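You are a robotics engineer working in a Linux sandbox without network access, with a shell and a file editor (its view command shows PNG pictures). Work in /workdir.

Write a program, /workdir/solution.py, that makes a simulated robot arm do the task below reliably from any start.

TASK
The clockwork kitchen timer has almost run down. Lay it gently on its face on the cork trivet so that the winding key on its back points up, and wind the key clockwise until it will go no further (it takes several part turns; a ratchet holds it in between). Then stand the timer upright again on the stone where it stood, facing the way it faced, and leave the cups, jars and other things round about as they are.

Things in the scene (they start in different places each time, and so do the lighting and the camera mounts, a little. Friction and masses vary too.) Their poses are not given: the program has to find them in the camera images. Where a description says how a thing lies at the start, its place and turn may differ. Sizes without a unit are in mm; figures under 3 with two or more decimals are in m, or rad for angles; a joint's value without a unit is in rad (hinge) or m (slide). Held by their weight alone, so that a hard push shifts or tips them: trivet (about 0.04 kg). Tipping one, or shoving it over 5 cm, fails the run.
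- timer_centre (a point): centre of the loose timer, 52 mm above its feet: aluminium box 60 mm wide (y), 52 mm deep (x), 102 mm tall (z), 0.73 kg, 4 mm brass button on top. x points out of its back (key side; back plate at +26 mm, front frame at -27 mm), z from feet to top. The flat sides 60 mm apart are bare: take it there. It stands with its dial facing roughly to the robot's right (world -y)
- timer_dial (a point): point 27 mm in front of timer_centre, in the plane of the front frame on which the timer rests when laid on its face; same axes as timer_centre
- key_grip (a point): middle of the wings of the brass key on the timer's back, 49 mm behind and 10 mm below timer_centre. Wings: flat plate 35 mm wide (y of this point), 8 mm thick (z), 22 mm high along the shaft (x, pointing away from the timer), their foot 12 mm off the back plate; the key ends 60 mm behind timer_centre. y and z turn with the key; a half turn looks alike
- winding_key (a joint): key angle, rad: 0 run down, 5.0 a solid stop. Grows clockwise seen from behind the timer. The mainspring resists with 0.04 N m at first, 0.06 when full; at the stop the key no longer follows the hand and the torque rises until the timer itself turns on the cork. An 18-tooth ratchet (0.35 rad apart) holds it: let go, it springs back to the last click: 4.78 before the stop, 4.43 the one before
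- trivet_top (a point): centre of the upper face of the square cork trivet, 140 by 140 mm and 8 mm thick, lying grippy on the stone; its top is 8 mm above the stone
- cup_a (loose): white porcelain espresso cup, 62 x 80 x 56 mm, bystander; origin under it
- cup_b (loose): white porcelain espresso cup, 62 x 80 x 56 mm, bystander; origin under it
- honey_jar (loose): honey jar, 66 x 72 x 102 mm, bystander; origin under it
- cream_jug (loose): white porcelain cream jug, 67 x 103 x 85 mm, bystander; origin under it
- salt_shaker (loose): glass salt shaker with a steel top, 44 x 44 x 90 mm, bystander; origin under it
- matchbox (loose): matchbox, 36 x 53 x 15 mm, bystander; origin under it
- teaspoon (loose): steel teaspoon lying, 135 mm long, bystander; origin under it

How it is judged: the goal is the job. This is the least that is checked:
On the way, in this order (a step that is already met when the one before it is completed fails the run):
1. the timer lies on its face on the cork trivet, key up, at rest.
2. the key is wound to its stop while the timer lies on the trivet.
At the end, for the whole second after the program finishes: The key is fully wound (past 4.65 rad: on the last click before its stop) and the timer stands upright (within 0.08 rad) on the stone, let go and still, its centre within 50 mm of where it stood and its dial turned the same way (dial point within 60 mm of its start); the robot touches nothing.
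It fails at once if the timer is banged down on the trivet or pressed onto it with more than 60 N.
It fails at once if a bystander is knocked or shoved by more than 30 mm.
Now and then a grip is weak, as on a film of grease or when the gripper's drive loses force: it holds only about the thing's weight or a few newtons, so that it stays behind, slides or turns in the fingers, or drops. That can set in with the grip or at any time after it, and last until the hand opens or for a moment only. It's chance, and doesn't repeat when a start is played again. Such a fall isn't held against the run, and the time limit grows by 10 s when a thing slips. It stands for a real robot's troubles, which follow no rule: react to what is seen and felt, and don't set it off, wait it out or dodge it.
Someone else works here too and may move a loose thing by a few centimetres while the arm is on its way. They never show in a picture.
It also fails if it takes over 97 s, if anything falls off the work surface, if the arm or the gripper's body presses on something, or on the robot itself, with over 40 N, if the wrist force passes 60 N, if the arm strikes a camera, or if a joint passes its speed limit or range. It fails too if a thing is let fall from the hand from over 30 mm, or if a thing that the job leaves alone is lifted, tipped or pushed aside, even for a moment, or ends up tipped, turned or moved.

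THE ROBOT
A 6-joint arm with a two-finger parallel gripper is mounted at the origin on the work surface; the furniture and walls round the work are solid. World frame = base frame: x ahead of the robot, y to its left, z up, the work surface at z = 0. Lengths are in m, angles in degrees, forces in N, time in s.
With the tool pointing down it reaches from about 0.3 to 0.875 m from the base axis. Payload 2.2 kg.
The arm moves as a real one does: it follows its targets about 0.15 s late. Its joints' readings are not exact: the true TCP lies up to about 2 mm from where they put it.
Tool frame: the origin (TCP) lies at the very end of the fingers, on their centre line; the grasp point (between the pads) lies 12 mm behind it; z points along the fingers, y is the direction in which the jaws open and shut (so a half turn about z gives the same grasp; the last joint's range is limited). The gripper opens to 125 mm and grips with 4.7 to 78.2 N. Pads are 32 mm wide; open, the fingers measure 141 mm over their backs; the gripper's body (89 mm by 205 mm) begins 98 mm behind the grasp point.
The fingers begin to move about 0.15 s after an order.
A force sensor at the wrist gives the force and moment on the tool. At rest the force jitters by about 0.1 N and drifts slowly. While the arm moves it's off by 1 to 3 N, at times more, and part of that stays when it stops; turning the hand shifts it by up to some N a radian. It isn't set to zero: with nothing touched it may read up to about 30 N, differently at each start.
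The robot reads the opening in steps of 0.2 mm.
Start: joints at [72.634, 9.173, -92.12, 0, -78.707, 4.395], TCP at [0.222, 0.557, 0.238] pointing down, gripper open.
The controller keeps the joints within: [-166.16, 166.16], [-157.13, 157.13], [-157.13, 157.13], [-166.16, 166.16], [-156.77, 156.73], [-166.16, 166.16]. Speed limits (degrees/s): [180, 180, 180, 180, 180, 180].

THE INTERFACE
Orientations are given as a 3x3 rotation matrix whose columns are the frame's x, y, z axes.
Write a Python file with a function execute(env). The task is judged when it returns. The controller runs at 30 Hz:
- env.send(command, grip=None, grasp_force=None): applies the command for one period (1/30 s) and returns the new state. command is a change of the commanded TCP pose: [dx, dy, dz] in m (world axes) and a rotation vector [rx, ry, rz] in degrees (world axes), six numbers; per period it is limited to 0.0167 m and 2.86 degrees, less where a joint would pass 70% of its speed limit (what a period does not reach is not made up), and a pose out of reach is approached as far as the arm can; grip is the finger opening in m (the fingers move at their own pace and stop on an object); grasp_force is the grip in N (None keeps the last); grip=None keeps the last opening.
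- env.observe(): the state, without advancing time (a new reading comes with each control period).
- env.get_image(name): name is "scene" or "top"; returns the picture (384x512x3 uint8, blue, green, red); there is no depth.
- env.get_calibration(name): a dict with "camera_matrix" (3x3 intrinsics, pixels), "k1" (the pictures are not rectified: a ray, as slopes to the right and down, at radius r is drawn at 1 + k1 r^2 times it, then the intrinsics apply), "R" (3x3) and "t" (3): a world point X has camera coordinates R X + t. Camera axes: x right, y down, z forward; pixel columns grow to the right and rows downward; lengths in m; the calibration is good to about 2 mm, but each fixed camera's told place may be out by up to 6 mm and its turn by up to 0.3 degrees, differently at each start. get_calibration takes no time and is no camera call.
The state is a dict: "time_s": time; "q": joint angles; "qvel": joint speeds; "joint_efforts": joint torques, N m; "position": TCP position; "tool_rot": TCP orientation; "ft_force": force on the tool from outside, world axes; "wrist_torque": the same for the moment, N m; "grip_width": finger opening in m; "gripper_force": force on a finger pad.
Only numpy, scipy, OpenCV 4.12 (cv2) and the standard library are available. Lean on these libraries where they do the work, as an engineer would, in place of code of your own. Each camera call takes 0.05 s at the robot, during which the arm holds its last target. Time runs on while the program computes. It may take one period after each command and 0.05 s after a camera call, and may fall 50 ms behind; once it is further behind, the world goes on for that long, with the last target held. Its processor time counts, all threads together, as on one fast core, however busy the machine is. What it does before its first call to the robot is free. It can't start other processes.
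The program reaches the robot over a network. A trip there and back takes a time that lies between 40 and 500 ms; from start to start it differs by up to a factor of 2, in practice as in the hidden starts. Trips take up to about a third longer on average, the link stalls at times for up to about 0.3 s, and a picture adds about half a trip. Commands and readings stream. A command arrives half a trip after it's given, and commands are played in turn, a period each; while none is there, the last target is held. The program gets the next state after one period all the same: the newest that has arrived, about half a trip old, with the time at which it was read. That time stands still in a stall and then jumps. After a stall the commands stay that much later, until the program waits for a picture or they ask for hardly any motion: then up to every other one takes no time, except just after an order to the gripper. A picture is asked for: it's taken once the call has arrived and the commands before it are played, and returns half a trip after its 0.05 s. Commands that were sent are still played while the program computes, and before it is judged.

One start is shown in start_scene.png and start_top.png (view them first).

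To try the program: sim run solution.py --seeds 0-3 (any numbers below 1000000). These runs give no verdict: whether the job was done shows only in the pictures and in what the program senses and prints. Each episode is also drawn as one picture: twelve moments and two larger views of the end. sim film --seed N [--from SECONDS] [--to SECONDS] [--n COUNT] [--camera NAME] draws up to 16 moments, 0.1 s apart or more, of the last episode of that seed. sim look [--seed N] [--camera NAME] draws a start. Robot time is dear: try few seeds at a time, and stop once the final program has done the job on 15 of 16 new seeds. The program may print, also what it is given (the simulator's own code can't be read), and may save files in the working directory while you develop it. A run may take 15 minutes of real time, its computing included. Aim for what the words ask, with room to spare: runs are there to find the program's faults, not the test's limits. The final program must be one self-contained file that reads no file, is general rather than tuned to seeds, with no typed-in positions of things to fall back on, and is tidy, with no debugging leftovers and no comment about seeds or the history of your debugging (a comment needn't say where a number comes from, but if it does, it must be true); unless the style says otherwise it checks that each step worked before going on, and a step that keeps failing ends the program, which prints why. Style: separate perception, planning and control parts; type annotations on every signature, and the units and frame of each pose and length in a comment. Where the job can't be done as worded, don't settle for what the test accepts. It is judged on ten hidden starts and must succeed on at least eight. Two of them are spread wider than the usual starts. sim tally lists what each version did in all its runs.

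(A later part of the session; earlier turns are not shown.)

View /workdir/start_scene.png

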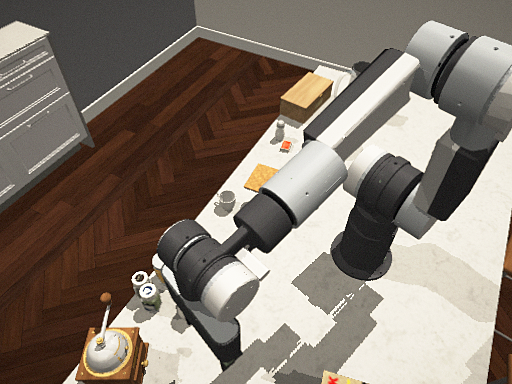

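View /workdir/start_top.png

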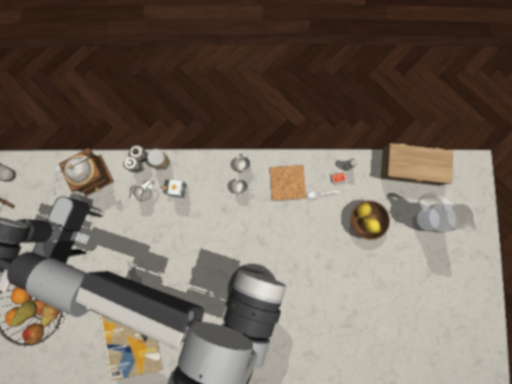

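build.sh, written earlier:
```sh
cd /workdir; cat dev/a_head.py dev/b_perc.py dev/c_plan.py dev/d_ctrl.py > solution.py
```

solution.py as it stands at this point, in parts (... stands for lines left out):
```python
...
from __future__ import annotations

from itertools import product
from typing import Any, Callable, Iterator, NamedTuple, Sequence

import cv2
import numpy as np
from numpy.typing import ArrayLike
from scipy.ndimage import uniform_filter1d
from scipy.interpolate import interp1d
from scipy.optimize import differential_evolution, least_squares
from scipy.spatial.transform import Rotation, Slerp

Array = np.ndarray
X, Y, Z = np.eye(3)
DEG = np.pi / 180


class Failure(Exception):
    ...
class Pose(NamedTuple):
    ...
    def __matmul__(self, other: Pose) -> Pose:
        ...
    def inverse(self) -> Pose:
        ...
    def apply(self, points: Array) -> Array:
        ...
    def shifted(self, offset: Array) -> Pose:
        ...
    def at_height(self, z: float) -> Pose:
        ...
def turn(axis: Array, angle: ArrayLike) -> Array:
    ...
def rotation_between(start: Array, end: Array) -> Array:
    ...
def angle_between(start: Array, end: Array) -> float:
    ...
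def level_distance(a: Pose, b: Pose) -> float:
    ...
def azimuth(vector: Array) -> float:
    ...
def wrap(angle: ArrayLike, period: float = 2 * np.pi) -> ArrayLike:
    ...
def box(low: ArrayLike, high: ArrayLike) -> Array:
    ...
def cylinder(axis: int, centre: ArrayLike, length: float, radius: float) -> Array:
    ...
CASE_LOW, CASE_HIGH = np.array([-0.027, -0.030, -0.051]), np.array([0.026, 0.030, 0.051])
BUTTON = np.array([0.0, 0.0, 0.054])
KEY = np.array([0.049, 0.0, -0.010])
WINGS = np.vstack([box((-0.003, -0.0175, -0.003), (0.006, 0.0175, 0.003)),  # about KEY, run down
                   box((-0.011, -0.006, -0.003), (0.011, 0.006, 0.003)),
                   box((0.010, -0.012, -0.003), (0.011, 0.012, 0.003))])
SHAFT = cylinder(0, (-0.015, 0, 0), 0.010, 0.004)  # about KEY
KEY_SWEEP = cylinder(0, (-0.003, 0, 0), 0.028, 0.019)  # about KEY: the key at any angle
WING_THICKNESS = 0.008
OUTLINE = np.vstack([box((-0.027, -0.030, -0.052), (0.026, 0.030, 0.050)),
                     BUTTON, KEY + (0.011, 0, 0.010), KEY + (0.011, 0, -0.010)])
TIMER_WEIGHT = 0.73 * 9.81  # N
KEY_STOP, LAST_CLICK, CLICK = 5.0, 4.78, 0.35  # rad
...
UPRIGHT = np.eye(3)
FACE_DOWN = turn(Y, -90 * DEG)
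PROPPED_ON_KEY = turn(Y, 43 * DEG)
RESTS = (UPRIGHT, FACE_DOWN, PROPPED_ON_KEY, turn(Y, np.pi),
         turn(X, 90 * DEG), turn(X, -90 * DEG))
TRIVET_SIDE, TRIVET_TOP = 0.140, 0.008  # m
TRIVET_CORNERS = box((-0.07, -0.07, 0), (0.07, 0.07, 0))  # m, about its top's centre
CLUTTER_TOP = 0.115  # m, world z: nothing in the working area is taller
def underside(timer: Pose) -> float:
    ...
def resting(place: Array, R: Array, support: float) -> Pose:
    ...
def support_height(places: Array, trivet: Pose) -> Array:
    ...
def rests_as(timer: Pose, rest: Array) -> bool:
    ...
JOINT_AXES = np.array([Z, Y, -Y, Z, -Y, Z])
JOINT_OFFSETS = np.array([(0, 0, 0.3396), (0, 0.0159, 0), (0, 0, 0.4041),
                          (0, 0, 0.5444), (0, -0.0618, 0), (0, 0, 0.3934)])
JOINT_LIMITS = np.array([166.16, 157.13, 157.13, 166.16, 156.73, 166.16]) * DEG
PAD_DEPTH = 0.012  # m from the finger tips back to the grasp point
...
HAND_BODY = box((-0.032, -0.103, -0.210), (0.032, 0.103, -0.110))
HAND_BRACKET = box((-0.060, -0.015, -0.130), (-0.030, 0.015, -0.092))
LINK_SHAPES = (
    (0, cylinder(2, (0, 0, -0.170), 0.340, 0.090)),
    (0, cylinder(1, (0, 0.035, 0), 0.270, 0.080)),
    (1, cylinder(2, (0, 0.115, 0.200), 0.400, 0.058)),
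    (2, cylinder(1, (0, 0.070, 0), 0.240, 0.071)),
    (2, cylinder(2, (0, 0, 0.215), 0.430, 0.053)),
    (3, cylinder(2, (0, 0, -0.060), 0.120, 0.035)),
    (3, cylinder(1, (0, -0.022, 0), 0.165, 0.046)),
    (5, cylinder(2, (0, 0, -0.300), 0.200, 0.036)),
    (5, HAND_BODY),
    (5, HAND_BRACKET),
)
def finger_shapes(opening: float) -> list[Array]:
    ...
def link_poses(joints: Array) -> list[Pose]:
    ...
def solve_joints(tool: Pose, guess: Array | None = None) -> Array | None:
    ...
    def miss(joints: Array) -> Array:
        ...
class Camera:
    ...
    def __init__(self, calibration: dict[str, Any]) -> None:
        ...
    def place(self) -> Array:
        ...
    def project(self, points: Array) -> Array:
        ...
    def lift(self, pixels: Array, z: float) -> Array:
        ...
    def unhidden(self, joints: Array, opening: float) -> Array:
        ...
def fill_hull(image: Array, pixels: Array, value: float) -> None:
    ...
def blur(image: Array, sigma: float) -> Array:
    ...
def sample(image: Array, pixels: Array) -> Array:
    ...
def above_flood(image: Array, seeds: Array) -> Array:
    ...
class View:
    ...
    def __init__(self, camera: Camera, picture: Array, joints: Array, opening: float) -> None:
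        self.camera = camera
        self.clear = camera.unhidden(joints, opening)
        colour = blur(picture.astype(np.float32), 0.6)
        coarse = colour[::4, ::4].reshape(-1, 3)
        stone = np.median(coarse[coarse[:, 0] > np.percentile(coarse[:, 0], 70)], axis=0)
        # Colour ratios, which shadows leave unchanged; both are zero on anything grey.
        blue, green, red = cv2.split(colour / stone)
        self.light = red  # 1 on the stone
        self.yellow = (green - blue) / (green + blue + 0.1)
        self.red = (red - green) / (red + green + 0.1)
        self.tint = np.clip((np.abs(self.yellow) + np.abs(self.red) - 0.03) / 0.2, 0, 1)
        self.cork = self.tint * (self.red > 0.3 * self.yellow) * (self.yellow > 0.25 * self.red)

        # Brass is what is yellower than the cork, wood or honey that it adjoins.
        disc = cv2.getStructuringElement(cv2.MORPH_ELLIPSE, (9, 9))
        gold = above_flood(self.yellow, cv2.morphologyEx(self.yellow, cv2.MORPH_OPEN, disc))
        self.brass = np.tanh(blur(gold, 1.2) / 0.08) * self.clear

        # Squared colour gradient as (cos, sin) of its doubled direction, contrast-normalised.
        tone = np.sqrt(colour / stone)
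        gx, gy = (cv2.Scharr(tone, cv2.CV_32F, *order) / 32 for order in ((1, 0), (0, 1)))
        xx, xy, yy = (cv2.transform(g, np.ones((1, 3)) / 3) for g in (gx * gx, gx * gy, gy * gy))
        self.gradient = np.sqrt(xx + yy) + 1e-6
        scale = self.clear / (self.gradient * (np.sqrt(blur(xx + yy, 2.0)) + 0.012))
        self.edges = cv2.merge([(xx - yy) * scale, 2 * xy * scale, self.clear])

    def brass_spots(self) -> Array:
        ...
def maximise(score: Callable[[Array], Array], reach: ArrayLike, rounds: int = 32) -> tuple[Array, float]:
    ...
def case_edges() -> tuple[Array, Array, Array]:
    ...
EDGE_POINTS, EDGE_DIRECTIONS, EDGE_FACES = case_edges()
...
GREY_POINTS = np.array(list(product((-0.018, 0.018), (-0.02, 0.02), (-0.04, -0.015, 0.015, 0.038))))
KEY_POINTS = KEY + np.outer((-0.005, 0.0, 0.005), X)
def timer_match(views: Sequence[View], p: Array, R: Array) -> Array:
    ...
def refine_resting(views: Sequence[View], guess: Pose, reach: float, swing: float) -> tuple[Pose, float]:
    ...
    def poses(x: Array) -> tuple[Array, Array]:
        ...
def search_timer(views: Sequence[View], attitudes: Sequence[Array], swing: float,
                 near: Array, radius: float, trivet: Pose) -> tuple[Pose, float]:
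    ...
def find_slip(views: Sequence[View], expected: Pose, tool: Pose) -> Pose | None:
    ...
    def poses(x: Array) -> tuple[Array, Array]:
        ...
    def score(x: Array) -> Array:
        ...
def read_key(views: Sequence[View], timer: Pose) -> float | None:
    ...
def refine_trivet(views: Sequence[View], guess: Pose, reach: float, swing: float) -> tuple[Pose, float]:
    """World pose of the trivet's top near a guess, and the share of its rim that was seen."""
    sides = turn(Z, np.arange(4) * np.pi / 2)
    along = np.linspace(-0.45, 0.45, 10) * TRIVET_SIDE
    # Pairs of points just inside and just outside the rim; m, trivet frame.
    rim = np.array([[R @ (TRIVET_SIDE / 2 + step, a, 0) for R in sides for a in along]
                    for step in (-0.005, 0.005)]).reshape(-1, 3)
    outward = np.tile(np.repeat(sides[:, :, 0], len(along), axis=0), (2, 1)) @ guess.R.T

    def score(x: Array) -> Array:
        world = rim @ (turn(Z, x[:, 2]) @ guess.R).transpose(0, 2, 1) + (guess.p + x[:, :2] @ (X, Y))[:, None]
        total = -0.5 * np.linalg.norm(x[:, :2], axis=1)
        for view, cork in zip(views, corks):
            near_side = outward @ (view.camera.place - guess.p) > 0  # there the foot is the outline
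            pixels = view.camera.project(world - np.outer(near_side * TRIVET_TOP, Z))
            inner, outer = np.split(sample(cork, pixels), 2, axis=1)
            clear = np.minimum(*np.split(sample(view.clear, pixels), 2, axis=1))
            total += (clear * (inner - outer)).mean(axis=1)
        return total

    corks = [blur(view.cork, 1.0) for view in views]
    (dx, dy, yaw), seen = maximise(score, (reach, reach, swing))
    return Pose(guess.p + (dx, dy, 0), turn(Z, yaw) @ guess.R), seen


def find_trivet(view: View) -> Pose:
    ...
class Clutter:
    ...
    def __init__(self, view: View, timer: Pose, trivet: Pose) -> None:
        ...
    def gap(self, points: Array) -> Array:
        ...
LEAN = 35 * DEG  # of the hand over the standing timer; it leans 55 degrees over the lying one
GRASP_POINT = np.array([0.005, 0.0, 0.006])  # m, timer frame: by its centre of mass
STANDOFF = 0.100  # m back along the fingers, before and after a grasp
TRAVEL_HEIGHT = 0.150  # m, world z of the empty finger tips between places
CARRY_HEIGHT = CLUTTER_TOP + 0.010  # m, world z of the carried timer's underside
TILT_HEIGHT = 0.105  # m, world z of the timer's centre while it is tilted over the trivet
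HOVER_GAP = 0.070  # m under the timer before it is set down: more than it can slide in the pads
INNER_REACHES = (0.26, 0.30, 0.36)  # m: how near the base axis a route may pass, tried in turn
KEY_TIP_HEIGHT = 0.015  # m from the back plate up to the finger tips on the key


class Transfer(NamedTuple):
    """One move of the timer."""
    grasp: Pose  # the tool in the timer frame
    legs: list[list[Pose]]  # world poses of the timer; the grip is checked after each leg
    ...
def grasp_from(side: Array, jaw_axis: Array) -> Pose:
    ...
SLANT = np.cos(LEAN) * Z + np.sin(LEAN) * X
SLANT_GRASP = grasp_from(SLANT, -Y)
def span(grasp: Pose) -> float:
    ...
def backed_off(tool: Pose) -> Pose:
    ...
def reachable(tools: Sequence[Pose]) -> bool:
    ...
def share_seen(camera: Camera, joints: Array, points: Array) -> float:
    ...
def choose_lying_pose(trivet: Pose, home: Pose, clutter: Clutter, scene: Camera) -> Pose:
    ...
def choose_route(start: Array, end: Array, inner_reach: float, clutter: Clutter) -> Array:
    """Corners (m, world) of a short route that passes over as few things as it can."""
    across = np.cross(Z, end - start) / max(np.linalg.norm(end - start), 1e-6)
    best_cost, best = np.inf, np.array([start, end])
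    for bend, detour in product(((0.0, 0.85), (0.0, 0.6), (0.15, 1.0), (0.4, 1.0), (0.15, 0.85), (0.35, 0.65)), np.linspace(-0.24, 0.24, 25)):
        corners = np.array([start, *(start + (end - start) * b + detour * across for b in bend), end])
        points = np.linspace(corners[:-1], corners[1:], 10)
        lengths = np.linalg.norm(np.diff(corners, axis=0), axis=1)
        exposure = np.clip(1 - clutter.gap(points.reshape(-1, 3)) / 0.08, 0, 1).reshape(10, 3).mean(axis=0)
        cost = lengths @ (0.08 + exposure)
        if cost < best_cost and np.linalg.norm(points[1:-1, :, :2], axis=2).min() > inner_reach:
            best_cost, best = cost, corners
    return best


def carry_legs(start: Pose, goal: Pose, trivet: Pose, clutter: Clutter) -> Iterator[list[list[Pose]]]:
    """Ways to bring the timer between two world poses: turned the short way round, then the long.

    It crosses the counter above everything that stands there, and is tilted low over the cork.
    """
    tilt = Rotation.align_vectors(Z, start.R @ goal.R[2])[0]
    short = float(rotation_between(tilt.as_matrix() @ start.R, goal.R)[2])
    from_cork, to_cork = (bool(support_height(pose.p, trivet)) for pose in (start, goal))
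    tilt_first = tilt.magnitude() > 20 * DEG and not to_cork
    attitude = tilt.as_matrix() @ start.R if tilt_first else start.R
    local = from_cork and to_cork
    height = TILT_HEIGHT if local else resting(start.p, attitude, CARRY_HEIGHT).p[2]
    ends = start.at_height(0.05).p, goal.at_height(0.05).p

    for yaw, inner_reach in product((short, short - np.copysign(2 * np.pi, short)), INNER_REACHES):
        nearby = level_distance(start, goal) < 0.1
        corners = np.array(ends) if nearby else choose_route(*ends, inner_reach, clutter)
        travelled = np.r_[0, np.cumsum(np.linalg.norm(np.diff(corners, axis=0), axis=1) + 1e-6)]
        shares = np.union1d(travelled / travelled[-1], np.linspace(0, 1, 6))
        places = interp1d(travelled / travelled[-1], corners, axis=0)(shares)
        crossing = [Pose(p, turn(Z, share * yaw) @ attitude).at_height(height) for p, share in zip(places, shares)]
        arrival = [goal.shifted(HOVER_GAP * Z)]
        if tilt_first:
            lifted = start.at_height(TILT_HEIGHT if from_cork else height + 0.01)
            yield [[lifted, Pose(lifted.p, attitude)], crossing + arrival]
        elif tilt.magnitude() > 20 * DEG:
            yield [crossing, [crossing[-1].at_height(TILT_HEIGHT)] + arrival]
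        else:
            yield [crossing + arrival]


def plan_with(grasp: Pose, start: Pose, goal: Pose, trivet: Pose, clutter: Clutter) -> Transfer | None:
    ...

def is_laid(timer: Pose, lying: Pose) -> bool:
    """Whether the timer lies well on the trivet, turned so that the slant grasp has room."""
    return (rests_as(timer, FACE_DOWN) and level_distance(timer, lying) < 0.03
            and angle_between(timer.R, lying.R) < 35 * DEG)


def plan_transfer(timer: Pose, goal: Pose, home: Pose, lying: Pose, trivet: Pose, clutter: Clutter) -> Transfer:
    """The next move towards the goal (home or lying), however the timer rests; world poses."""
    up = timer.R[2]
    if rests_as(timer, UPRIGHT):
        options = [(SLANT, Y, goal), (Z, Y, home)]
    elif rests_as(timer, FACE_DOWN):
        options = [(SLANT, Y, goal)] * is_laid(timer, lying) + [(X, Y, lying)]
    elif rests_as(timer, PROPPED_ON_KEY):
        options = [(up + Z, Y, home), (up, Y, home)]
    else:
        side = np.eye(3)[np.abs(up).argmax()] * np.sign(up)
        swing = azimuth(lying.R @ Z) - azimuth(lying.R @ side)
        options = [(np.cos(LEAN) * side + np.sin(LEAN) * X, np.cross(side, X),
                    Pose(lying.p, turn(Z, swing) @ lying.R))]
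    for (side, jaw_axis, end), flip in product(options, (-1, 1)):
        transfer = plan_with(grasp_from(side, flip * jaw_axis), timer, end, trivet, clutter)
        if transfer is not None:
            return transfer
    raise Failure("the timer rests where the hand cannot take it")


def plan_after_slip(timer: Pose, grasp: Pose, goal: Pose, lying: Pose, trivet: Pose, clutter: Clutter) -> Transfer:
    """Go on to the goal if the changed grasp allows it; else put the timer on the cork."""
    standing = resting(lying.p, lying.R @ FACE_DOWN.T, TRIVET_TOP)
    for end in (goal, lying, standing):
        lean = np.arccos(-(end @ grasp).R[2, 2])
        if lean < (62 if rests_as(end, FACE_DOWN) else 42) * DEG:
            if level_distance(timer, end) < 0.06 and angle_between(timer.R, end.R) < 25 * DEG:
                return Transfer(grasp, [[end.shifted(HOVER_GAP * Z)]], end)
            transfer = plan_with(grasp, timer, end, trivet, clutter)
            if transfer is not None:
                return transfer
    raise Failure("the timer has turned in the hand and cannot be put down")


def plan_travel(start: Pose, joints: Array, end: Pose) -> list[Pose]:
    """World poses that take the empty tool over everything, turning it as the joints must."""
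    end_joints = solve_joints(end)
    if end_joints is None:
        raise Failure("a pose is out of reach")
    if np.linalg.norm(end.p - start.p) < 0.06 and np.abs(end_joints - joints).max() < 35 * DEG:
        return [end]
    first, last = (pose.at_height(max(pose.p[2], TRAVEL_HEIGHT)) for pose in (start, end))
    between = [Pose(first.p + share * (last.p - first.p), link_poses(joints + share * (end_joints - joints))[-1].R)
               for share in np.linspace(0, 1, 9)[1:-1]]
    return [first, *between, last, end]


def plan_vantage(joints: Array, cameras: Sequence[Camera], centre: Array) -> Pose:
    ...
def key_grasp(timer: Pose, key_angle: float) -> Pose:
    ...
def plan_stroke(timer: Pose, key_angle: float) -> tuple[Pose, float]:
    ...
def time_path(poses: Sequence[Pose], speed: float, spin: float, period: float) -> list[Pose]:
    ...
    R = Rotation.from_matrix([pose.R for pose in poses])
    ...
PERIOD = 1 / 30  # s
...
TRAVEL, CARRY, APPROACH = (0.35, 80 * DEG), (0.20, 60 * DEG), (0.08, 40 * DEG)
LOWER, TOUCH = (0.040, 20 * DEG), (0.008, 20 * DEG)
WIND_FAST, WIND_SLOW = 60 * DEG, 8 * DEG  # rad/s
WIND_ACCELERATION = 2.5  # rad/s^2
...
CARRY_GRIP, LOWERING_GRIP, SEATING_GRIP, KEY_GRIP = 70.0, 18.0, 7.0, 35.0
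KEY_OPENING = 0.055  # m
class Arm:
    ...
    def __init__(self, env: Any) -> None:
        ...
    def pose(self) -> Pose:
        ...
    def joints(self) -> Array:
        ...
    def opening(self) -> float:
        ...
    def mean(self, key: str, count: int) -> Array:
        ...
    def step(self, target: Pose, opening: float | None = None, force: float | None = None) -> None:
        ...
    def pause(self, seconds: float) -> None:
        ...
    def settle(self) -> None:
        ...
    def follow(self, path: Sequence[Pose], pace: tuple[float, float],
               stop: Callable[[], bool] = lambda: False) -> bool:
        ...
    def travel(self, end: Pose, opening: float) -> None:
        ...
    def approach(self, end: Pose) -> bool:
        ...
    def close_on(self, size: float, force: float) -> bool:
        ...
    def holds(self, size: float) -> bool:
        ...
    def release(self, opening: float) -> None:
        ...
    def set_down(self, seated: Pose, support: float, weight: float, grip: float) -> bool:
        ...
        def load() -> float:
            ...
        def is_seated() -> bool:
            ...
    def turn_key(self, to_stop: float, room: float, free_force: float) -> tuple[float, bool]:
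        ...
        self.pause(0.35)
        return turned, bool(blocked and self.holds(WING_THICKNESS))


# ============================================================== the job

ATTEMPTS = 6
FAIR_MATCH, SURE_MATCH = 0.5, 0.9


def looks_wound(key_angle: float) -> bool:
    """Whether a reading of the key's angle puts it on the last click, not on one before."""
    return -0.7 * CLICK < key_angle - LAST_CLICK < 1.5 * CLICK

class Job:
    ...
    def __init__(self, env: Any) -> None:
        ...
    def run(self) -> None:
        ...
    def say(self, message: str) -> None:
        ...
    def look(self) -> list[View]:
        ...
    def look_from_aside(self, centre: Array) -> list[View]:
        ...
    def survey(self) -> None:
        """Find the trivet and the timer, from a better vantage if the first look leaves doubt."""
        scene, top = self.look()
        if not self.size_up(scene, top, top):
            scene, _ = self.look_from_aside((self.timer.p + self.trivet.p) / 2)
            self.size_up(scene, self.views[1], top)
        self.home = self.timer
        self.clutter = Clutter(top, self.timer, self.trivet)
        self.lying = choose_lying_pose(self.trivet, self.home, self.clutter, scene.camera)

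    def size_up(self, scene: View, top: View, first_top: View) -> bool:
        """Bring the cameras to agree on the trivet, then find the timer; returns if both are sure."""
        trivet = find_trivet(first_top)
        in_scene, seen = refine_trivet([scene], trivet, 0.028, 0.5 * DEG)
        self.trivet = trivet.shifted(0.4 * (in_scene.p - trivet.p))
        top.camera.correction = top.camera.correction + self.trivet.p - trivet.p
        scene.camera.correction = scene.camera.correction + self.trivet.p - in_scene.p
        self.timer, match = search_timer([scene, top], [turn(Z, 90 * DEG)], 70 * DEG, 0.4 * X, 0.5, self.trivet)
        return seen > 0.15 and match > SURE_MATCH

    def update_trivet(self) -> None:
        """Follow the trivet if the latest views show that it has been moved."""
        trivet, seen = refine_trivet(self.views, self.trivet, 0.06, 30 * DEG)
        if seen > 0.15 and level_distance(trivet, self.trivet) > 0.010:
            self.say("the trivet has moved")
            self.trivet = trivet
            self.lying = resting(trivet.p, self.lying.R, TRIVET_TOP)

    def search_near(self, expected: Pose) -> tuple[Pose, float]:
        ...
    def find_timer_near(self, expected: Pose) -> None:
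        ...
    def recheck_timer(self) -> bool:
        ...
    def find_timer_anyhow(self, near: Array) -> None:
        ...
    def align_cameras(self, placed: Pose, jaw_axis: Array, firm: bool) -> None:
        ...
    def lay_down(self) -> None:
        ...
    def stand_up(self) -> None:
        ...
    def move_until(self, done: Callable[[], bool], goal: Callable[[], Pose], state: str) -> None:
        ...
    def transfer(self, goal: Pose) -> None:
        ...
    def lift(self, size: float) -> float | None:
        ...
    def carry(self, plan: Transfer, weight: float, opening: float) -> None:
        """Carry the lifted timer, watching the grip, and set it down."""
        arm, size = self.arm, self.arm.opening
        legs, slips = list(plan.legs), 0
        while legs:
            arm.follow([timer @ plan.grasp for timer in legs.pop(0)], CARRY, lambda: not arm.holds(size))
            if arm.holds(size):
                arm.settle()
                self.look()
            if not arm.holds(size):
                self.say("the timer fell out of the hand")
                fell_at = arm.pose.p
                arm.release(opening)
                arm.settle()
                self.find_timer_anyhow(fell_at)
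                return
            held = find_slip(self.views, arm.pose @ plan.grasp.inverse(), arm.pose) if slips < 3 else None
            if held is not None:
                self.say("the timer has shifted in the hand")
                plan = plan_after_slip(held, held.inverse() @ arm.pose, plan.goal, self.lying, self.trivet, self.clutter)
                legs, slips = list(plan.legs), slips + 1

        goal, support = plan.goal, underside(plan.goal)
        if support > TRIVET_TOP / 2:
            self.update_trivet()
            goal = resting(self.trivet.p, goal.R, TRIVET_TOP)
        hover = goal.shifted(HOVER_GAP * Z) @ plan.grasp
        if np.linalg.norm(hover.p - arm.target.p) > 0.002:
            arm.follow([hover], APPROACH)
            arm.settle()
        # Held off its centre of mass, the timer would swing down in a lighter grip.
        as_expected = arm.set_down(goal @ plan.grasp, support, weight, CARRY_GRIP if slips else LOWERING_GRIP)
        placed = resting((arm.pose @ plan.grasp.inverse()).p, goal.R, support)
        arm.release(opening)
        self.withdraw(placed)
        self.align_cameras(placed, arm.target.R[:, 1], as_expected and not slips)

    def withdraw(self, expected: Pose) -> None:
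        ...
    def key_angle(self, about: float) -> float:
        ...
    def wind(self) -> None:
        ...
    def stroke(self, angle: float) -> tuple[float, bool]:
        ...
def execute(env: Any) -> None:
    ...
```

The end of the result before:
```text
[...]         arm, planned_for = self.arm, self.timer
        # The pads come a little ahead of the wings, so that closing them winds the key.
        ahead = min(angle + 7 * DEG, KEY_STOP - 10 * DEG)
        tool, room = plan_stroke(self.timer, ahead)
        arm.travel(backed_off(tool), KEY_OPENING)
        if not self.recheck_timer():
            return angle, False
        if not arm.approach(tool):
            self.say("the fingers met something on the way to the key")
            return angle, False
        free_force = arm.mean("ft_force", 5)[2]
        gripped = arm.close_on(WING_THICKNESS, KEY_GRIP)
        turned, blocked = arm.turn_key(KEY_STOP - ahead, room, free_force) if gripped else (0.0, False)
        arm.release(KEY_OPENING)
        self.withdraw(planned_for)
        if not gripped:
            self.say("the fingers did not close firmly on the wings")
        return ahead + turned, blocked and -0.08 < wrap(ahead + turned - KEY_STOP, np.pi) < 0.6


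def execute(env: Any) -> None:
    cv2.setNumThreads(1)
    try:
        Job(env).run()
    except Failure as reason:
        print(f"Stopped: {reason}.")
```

```bash
cd /workdir && cat > /tmp/e.py <<'EOF'
exec(open('/workdir/dev/ed.py').read())
edit(A,"""from scipy.ndimage import uniform_filter1d
from scipy.interpolate import interp1d
""","""from scipy.interpolate import interp1d
from scipy.ndimage import uniform_filter1d
""")
edit(B,"""        # Colour ratios, which shadows leave unchanged; both are zero on anything grey.
        blue, green, red = cv2.split(colour / stone)
        self.light = red  # 1 on the stone
""","""        blue, green, red = cv2.split(colour / stone)
        self.light = red  # 1 on the stone

        # Colour ratios, which shadows leave unchanged; both are zero on anything grey.
""",
"and the share of its rim that was seen.","and how clearly its rim shows there.",
"""        world = rim @ (turn(Z, x[:, 2]) @ guess.R).transpose(0, 2, 1) + (guess.p + x[:, :2] @ (X, Y))[:, None]
""","""        p, R = guess.p + x[:, :2] @ (X, Y), turn(Z, x[:, 2]) @ guess.R
        world = rim @ R.transpose(0, 2, 1) + p[:, None]
""")
edit(C,"""    for bend, detour in product(((0.0, 0.85), (0.0, 0.6), (0.15, 1.0), (0.4, 1.0), (0.15, 0.85), (0.35, 0.65)), np.linspace(-0.24, 0.24, 25)):
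""","""    for bend, detour in product(BENDS, np.linspace(-0.24, 0.24, 25)):
""",
"""KEY_TIP_HEIGHT = 0.015""","""# Shares of the way at which a route's sideways detour may begin and end.
BENDS = ((0.0, 0.85), (0.0, 0.6), (0.15, 1.0), (0.4, 1.0), (0.15, 0.85), (0.35, 0.65))
KEY_TIP_HEIGHT = 0.015""",
"""        crossing = [Pose(p, turn(Z, share * yaw) @ attitude).at_height(height) for p, share in zip(places, shares)]
""","""        crossing = [Pose(p, turn(Z, share * yaw) @ attitude).at_height(height)
                    for p, share in zip(places, shares)]
""",
"def plan_transfer(timer: Pose, goal: Pose, home: Pose, lying: Pose, trivet: Pose, clutter: Clutter) -> Transfer:",
"def plan_transfer(timer: Pose, goal: Pose, home: Pose, lying: Pose,\n                  trivet: Pose, clutter: Clutter) -> Transfer:",
"def plan_after_slip(timer: Pose, grasp: Pose, goal: Pose, lying: Pose, trivet: Pose, clutter: Clutter) -> Transfer:",
"def plan_after_slip(timer: Pose, grasp: Pose, goal: Pose, lying: Pose,\n                    trivet: Pose, clutter: Clutter) -> Transfer:",
"""    between = [Pose(first.p + share * (last.p - first.p), link_poses(joints + share * (end_joints - joints))[-1].R)
""","""    between = [Pose(first.p + share * (last.p - first.p),
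                    link_poses(joints + share * (end_joints - joints))[-1].R)
""")
edit(D,"""        scene, top = self.look()
        if not self.size_up(scene, top, top):
            scene, _ = self.look_from_aside((self.timer.p + self.trivet.p) / 2)
            self.size_up(scene, self.views[1], top)
        self.home = self.timer
        self.clutter = Clutter(top, self.timer, self.trivet)
        self.lying = choose_lying_pose(self.trivet, self.home, self.clutter, scene.camera)
""","""        _, overview = self.look()
        rim, match = self.size_up(overview)
        if rim < RIM_SEEN or match < SURE_MATCH:
            self.look_from_aside((self.timer.p + self.trivet.p) / 2)
            rim, match = self.size_up(overview)
        if match < FAIR_MATCH:
            raise Failure("the timer is not to be seen")
        self.home = self.timer
        self.clutter = Clutter(overview, self.timer, self.trivet)
        self.lying = choose_lying_pose(self.trivet, self.home, self.clutter, self.cameras["scene"])
""")
between(D,"    def size_up(","    def update_trivet",'''    def size_up(self, overview: View) -> tuple[float, float]:
        """Bring the cameras to agree on the trivet, then find the timer in the latest views.

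        Returns how clearly the scene camera shows the trivet's rim, and the timer's match.
        """
        scene, top = self.views
        trivet = find_trivet(overview)
        in_scene, rim = refine_trivet([scene], trivet, 0.028, 0.5 * DEG)
        self.trivet = trivet.shifted(0.4 * (in_scene.p - trivet.p))
        top.camera.correction = top.camera.correction + self.trivet.p - trivet.p
        scene.camera.correction = scene.camera.correction + self.trivet.p - in_scene.p
        facing_right = turn(Z, 90 * DEG)
        self.timer, match = search_timer(self.views, [facing_right], 70 * DEG, 0.4 * X, 0.5, self.trivet)
        return rim, match

''')
edit(D,"FAIR_MATCH, SURE_MATCH = 0.5, 0.9","FAIR_MATCH, SURE_MATCH = 0.5, 0.9  # scores of the timer's model against the views\nRIM_SEEN = 0.15  # score of the trivet's rim",
"""        trivet, seen = refine_trivet(self.views, self.trivet, 0.06, 30 * DEG)
        if seen > 0.15 and""","""        trivet, rim = refine_trivet(self.views, self.trivet, 0.06, 30 * DEG)
        if rim > RIM_SEEN and""",
"""                plan = plan_after_slip(held, held.inverse() @ arm.pose, plan.goal, self.lying, self.trivet, self.clutter)
""","""                plan = plan_after_slip(held, held.inverse() @ arm.pose, plan.goal,
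                                       self.lying, self.trivet, self.clutter)
""")
EOF
python3 /tmp/e.py && sh dev/build.sh && awk 'length>110{print FILENAME": "FNR": "length}' solution.py; sed -n 336,358p solution.py; python3 -c "import solution"; cat dev/rec.py; cat dev/diff.py; sim tally | tail -30
```

```text


def timer_match(views: Sequence[View], p: Array, R: Array) -> Array:
    """How well the views show the timer at each of many world poses (p in m, R)."""
    model = np.vstack([EDGE_POINTS, EDGE_POINTS + 0.005 * EDGE_DIRECTIONS,
                       GREY_POINTS, KEY_POINTS, BUTTON])
    splits = np.cumsum([len(EDGE_POINTS), len(EDGE_POINTS), len(GREY_POINTS), len(KEY_POINTS)])
    world = model @ R.transpose(0, 2, 1) + p[:, None]
    total = np.zeros(len(p))
    for view in views:
        edge, ahead, grey, key, button = np.split(view.camera.project(world), splits, axis=1)
        eye = np.einsum("nij,ni->nj", R, view.camera.place - p)  # m, timer frame
        facing = np.c_[eye < CASE_LOW, eye > CASE_HIGH]
        du, dv = np.moveaxis(ahead - edge, -1, 0)
        length = np.hypot(du, dv) + 1e-6
        cos2, sin2, clear = np.moveaxis(sample(view.edges, edge), -1, 0)
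        across = ((dv * dv - du * du) * cos2 - 2 * du * dv * sin2) / length ** 2
        weight = facing[:, EDGE_FACES].any(axis=2) * length
        total += (weight * (across - 0.25 * clear)).sum(axis=1) / 40

        # Along its outline the grey case stands out from whatever is coloured behind it.
        normal = np.stack([dv, -du], axis=-1) / length[..., None]
        normal *= np.sign((normal * (edge - grey.mean(axis=1, keepdims=True))).sum(axis=-1, keepdims=True))


import pickle, os
_execute=execute
FAULT=None
class _Env:
    def __init__(s,env):s.e=env;s.log=[];s.ims=[];s.calls=[];s.cal={n:env.get_calibration(n) for n in('scene','top')};s.hook=None
    def observe(s):return s.e.observe()
    def get_calibration(s,n):return s.cal[n]
    def get_image(s,n):
        im=s.e.get_image(n);s.ims.append((n,im,s.log[-1] if s.log else s.e.observe(),s.job.cameras[n].correction.copy()));return im
    def send(s,c,grip=None,grasp_force=None):
        if s.hook:grip,grasp_force=s.hook(s,grip,grasp_force)
        r=s.e.send(c,grip,grasp_force);d=dict(r);d['P']=s.job.arm.target.p;s.log.append(d);return r
def execute(env):
    E=_Env(env);g=globals();np.set_printoptions(precision=4,suppress=True,linewidth=200)
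    def plain(x):
        if isinstance(x,Pose):return (x.p,x.R)
        if isinstance(x,(tuple,list)):return [plain(i) for i in x]
        return None if isinstance(x,View) else x
    def brief(x):
        if isinstance(x,Pose):return f'{(x.p*1000).round().astype(int)} up{x.R[2].round(2)} y{azimuth(x.R[:,1])/DEG:.0f}'
        if isinstance(x,tuple):return ' '.join(brief(i) for i in x)
        return f'{x:.2f}' if isinstance(x,float) else str(x)
    def spy(name,f):
        def w(*a):
            r=f(*a);t=E.log[-1]['time_s'] if E.log else 0;E.calls.append((name,len(E.ims),t,plain(a[1:]),plain(r)))
            if VERB:print(f'   {t:5.1f} {name} {brief(r)}'+(f' to_stop {a[1]:.2f}' if name=='turn_key' else ''))
            return r
        return w
    saved={n:g[n] for n in('search_timer','find_slip','read_key')};savedm=(Arm.turn_key,Job.lift,Job.__init__,Job.align_cameras)
    for n in saved:g[n]=spy(n,saved[n])
    Arm.turn_key=spy('turn_key',Arm.turn_key);Job.lift=spy('lift',Job.lift)
    def init(j,e):E.job=j;savedm[2](j,e)
    def al(j,p,*a):
        if VERB:print('   align',((p.p-j.timer.p)*1000).round(1),'seat z',round(1000*((j.arm.pose.shifted(STANDOFF*j.arm.pose.R[:,2])@SLANT_GRASP.inverse()).p[2]-p.p[2]),1),a[1])
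        savedm[3](j,p,*a)
    Job.__init__=init;Job.align_cameras=al
    if FAULT:E.hook=FAULT(E)
    try:
        _execute(E);E.hook=None;j=E.job;print('   END',round(E.log[-1]['time_s'],1))
        first=E.ims[0][2];j.arm.travel(Pose(first['position'],first['tool_rot']),.125);j.arm.pause(.3);j.look()
    finally:
        g.update(saved);Arm.turn_key,Job.lift,Job.__init__,Job.align_cameras=savedm
        k=0
        while os.path.exists(f'/workdir/dev/r_{k}.pkl'):k+=1
        pickle.dump((E.cal,E.log,E.ims,E.calls),open(f'/workdir/dev/r_{k}.pkl','wb'));print('rec',k)
VERB=True

def loosen(*events):
    """events: (grasp number, condition(reading, seconds since grasp), periods or None = until opened, extra gap)"""
    def make(E):
        st=dict(n=0,held=False,t0=0,left=0,done=set(),want=0.125)
        def hook(s,grip,force):
            if grip is not None:st['want']=grip
            if not s.log:return grip,force
            r=s.log[-1]
            if st['want']==0 and not st['held'] and r['gripper_force']>5:st.update(held=True,n=st['n']+1,t0=r['time_s'],w=r['grip_width'])
            if st['want']>0:st.update(held=False,left=0);return grip,force
            for i,(n,cond,per,gap) in enumerate(events):
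                if i not in st['done'] and st['held'] and st['n']==n and cond(r,r['time_s']-st['t0']):
                    st['done'].add(i);st.update(left=per or 9999,gap=gap);print('   FAULT at',round(r['time_s'],1),r['position'])
            if st['left']>0:
                st['left']-=1
                return (st['w']+st['gap'] if st['left'] else 0.0),force
            return grip,force
        return hook
    return make
exec(open('dev/show.py').read())
out=[]
for k in sys.argv[1:]:
    cal,log,ims,calls=load(k);a,b=ims[1][1],ims[-1][1]
    d=np.abs(blur(a.astype(np.float32),.7)-blur(b.astype(np.float32),.7)).max(2)
    o=b.copy();o[d>14]=(0,0,255)
    t=cv2.resize(np.hstack([a[135:250,115:405],o[135:250,115:405]]),None,fx=1.6,fy=1.6);cv2.putText(t,k,(2,14),0,.5,(255,255,255));out.append(t)
grid(out,2,'m.png')
versions 1-5: 29 runs
version 6, dev/run.py: 4 runs, on seeds 2-5; peak wrist force 13 N, highest fall 0 mm, largest shift of a thing to be left alone 3 mm
version 7, dev/f_a.py: 1 runs, on seeds 6; peak wrist force 13 N, highest fall 588 mm, largest shift of a thing to be left alone 897 mm
version 8, dev/f_b.py: 1 runs, on seeds 7; peak wrist force 13 N, highest fall 29 mm, largest shift of a thing to be left alone 2 mm
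version 9, dev/f_c.py: 1 runs, on seeds 8; peak wrist force 13 N, highest fall 2 mm, largest shift of a thing to be left alone 6 mm
version 10, dev/f_d.py: 1 runs, on seeds 9; peak wrist force 18 N, highest fall 11 mm, largest shift of a thing to be left alone 1 mm
version 11, dev/f_e.py: 1 runs, on seeds 10; peak wrist force 13 N, highest fall 18 mm, largest shift of a thing to be left alone 1 mm
version 12, dev/f_f.py: 1 runs, on seeds 11; peak wrist force 15 N, highest fall 8 mm, largest shift of a thing to be left alone 412 mm
version 13, dev/f_h.py: 1 runs, on seeds 12; peak wrist force 8 N, highest fall 106 mm, largest shift of a thing to be left alone 415 mm
version 14, dev/f_i.py: 1 runs, on seeds 13; peak wrist force 15 N, highest fall 3 mm, largest shift of a thing to be left alone 2 mm
version 15, dev/f_f.py: 1 runs, on seeds 11; peak wrist force 15 N, highest fall 0 mm, largest shift of a thing to be left alone 12 mm
version 16, dev/f_h.py: 1 runs, on seeds 13; peak wrist force 16 N, highest fall 80 mm, largest shift of a thing to be left alone 6 mm
version 17, dev/f_i.py: 1 runs, on seeds 14; peak wrist force 10 N, highest fall 98 mm, largest shift of a thing to be left alone 343 mm
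The program as it stands hasn't run.
```

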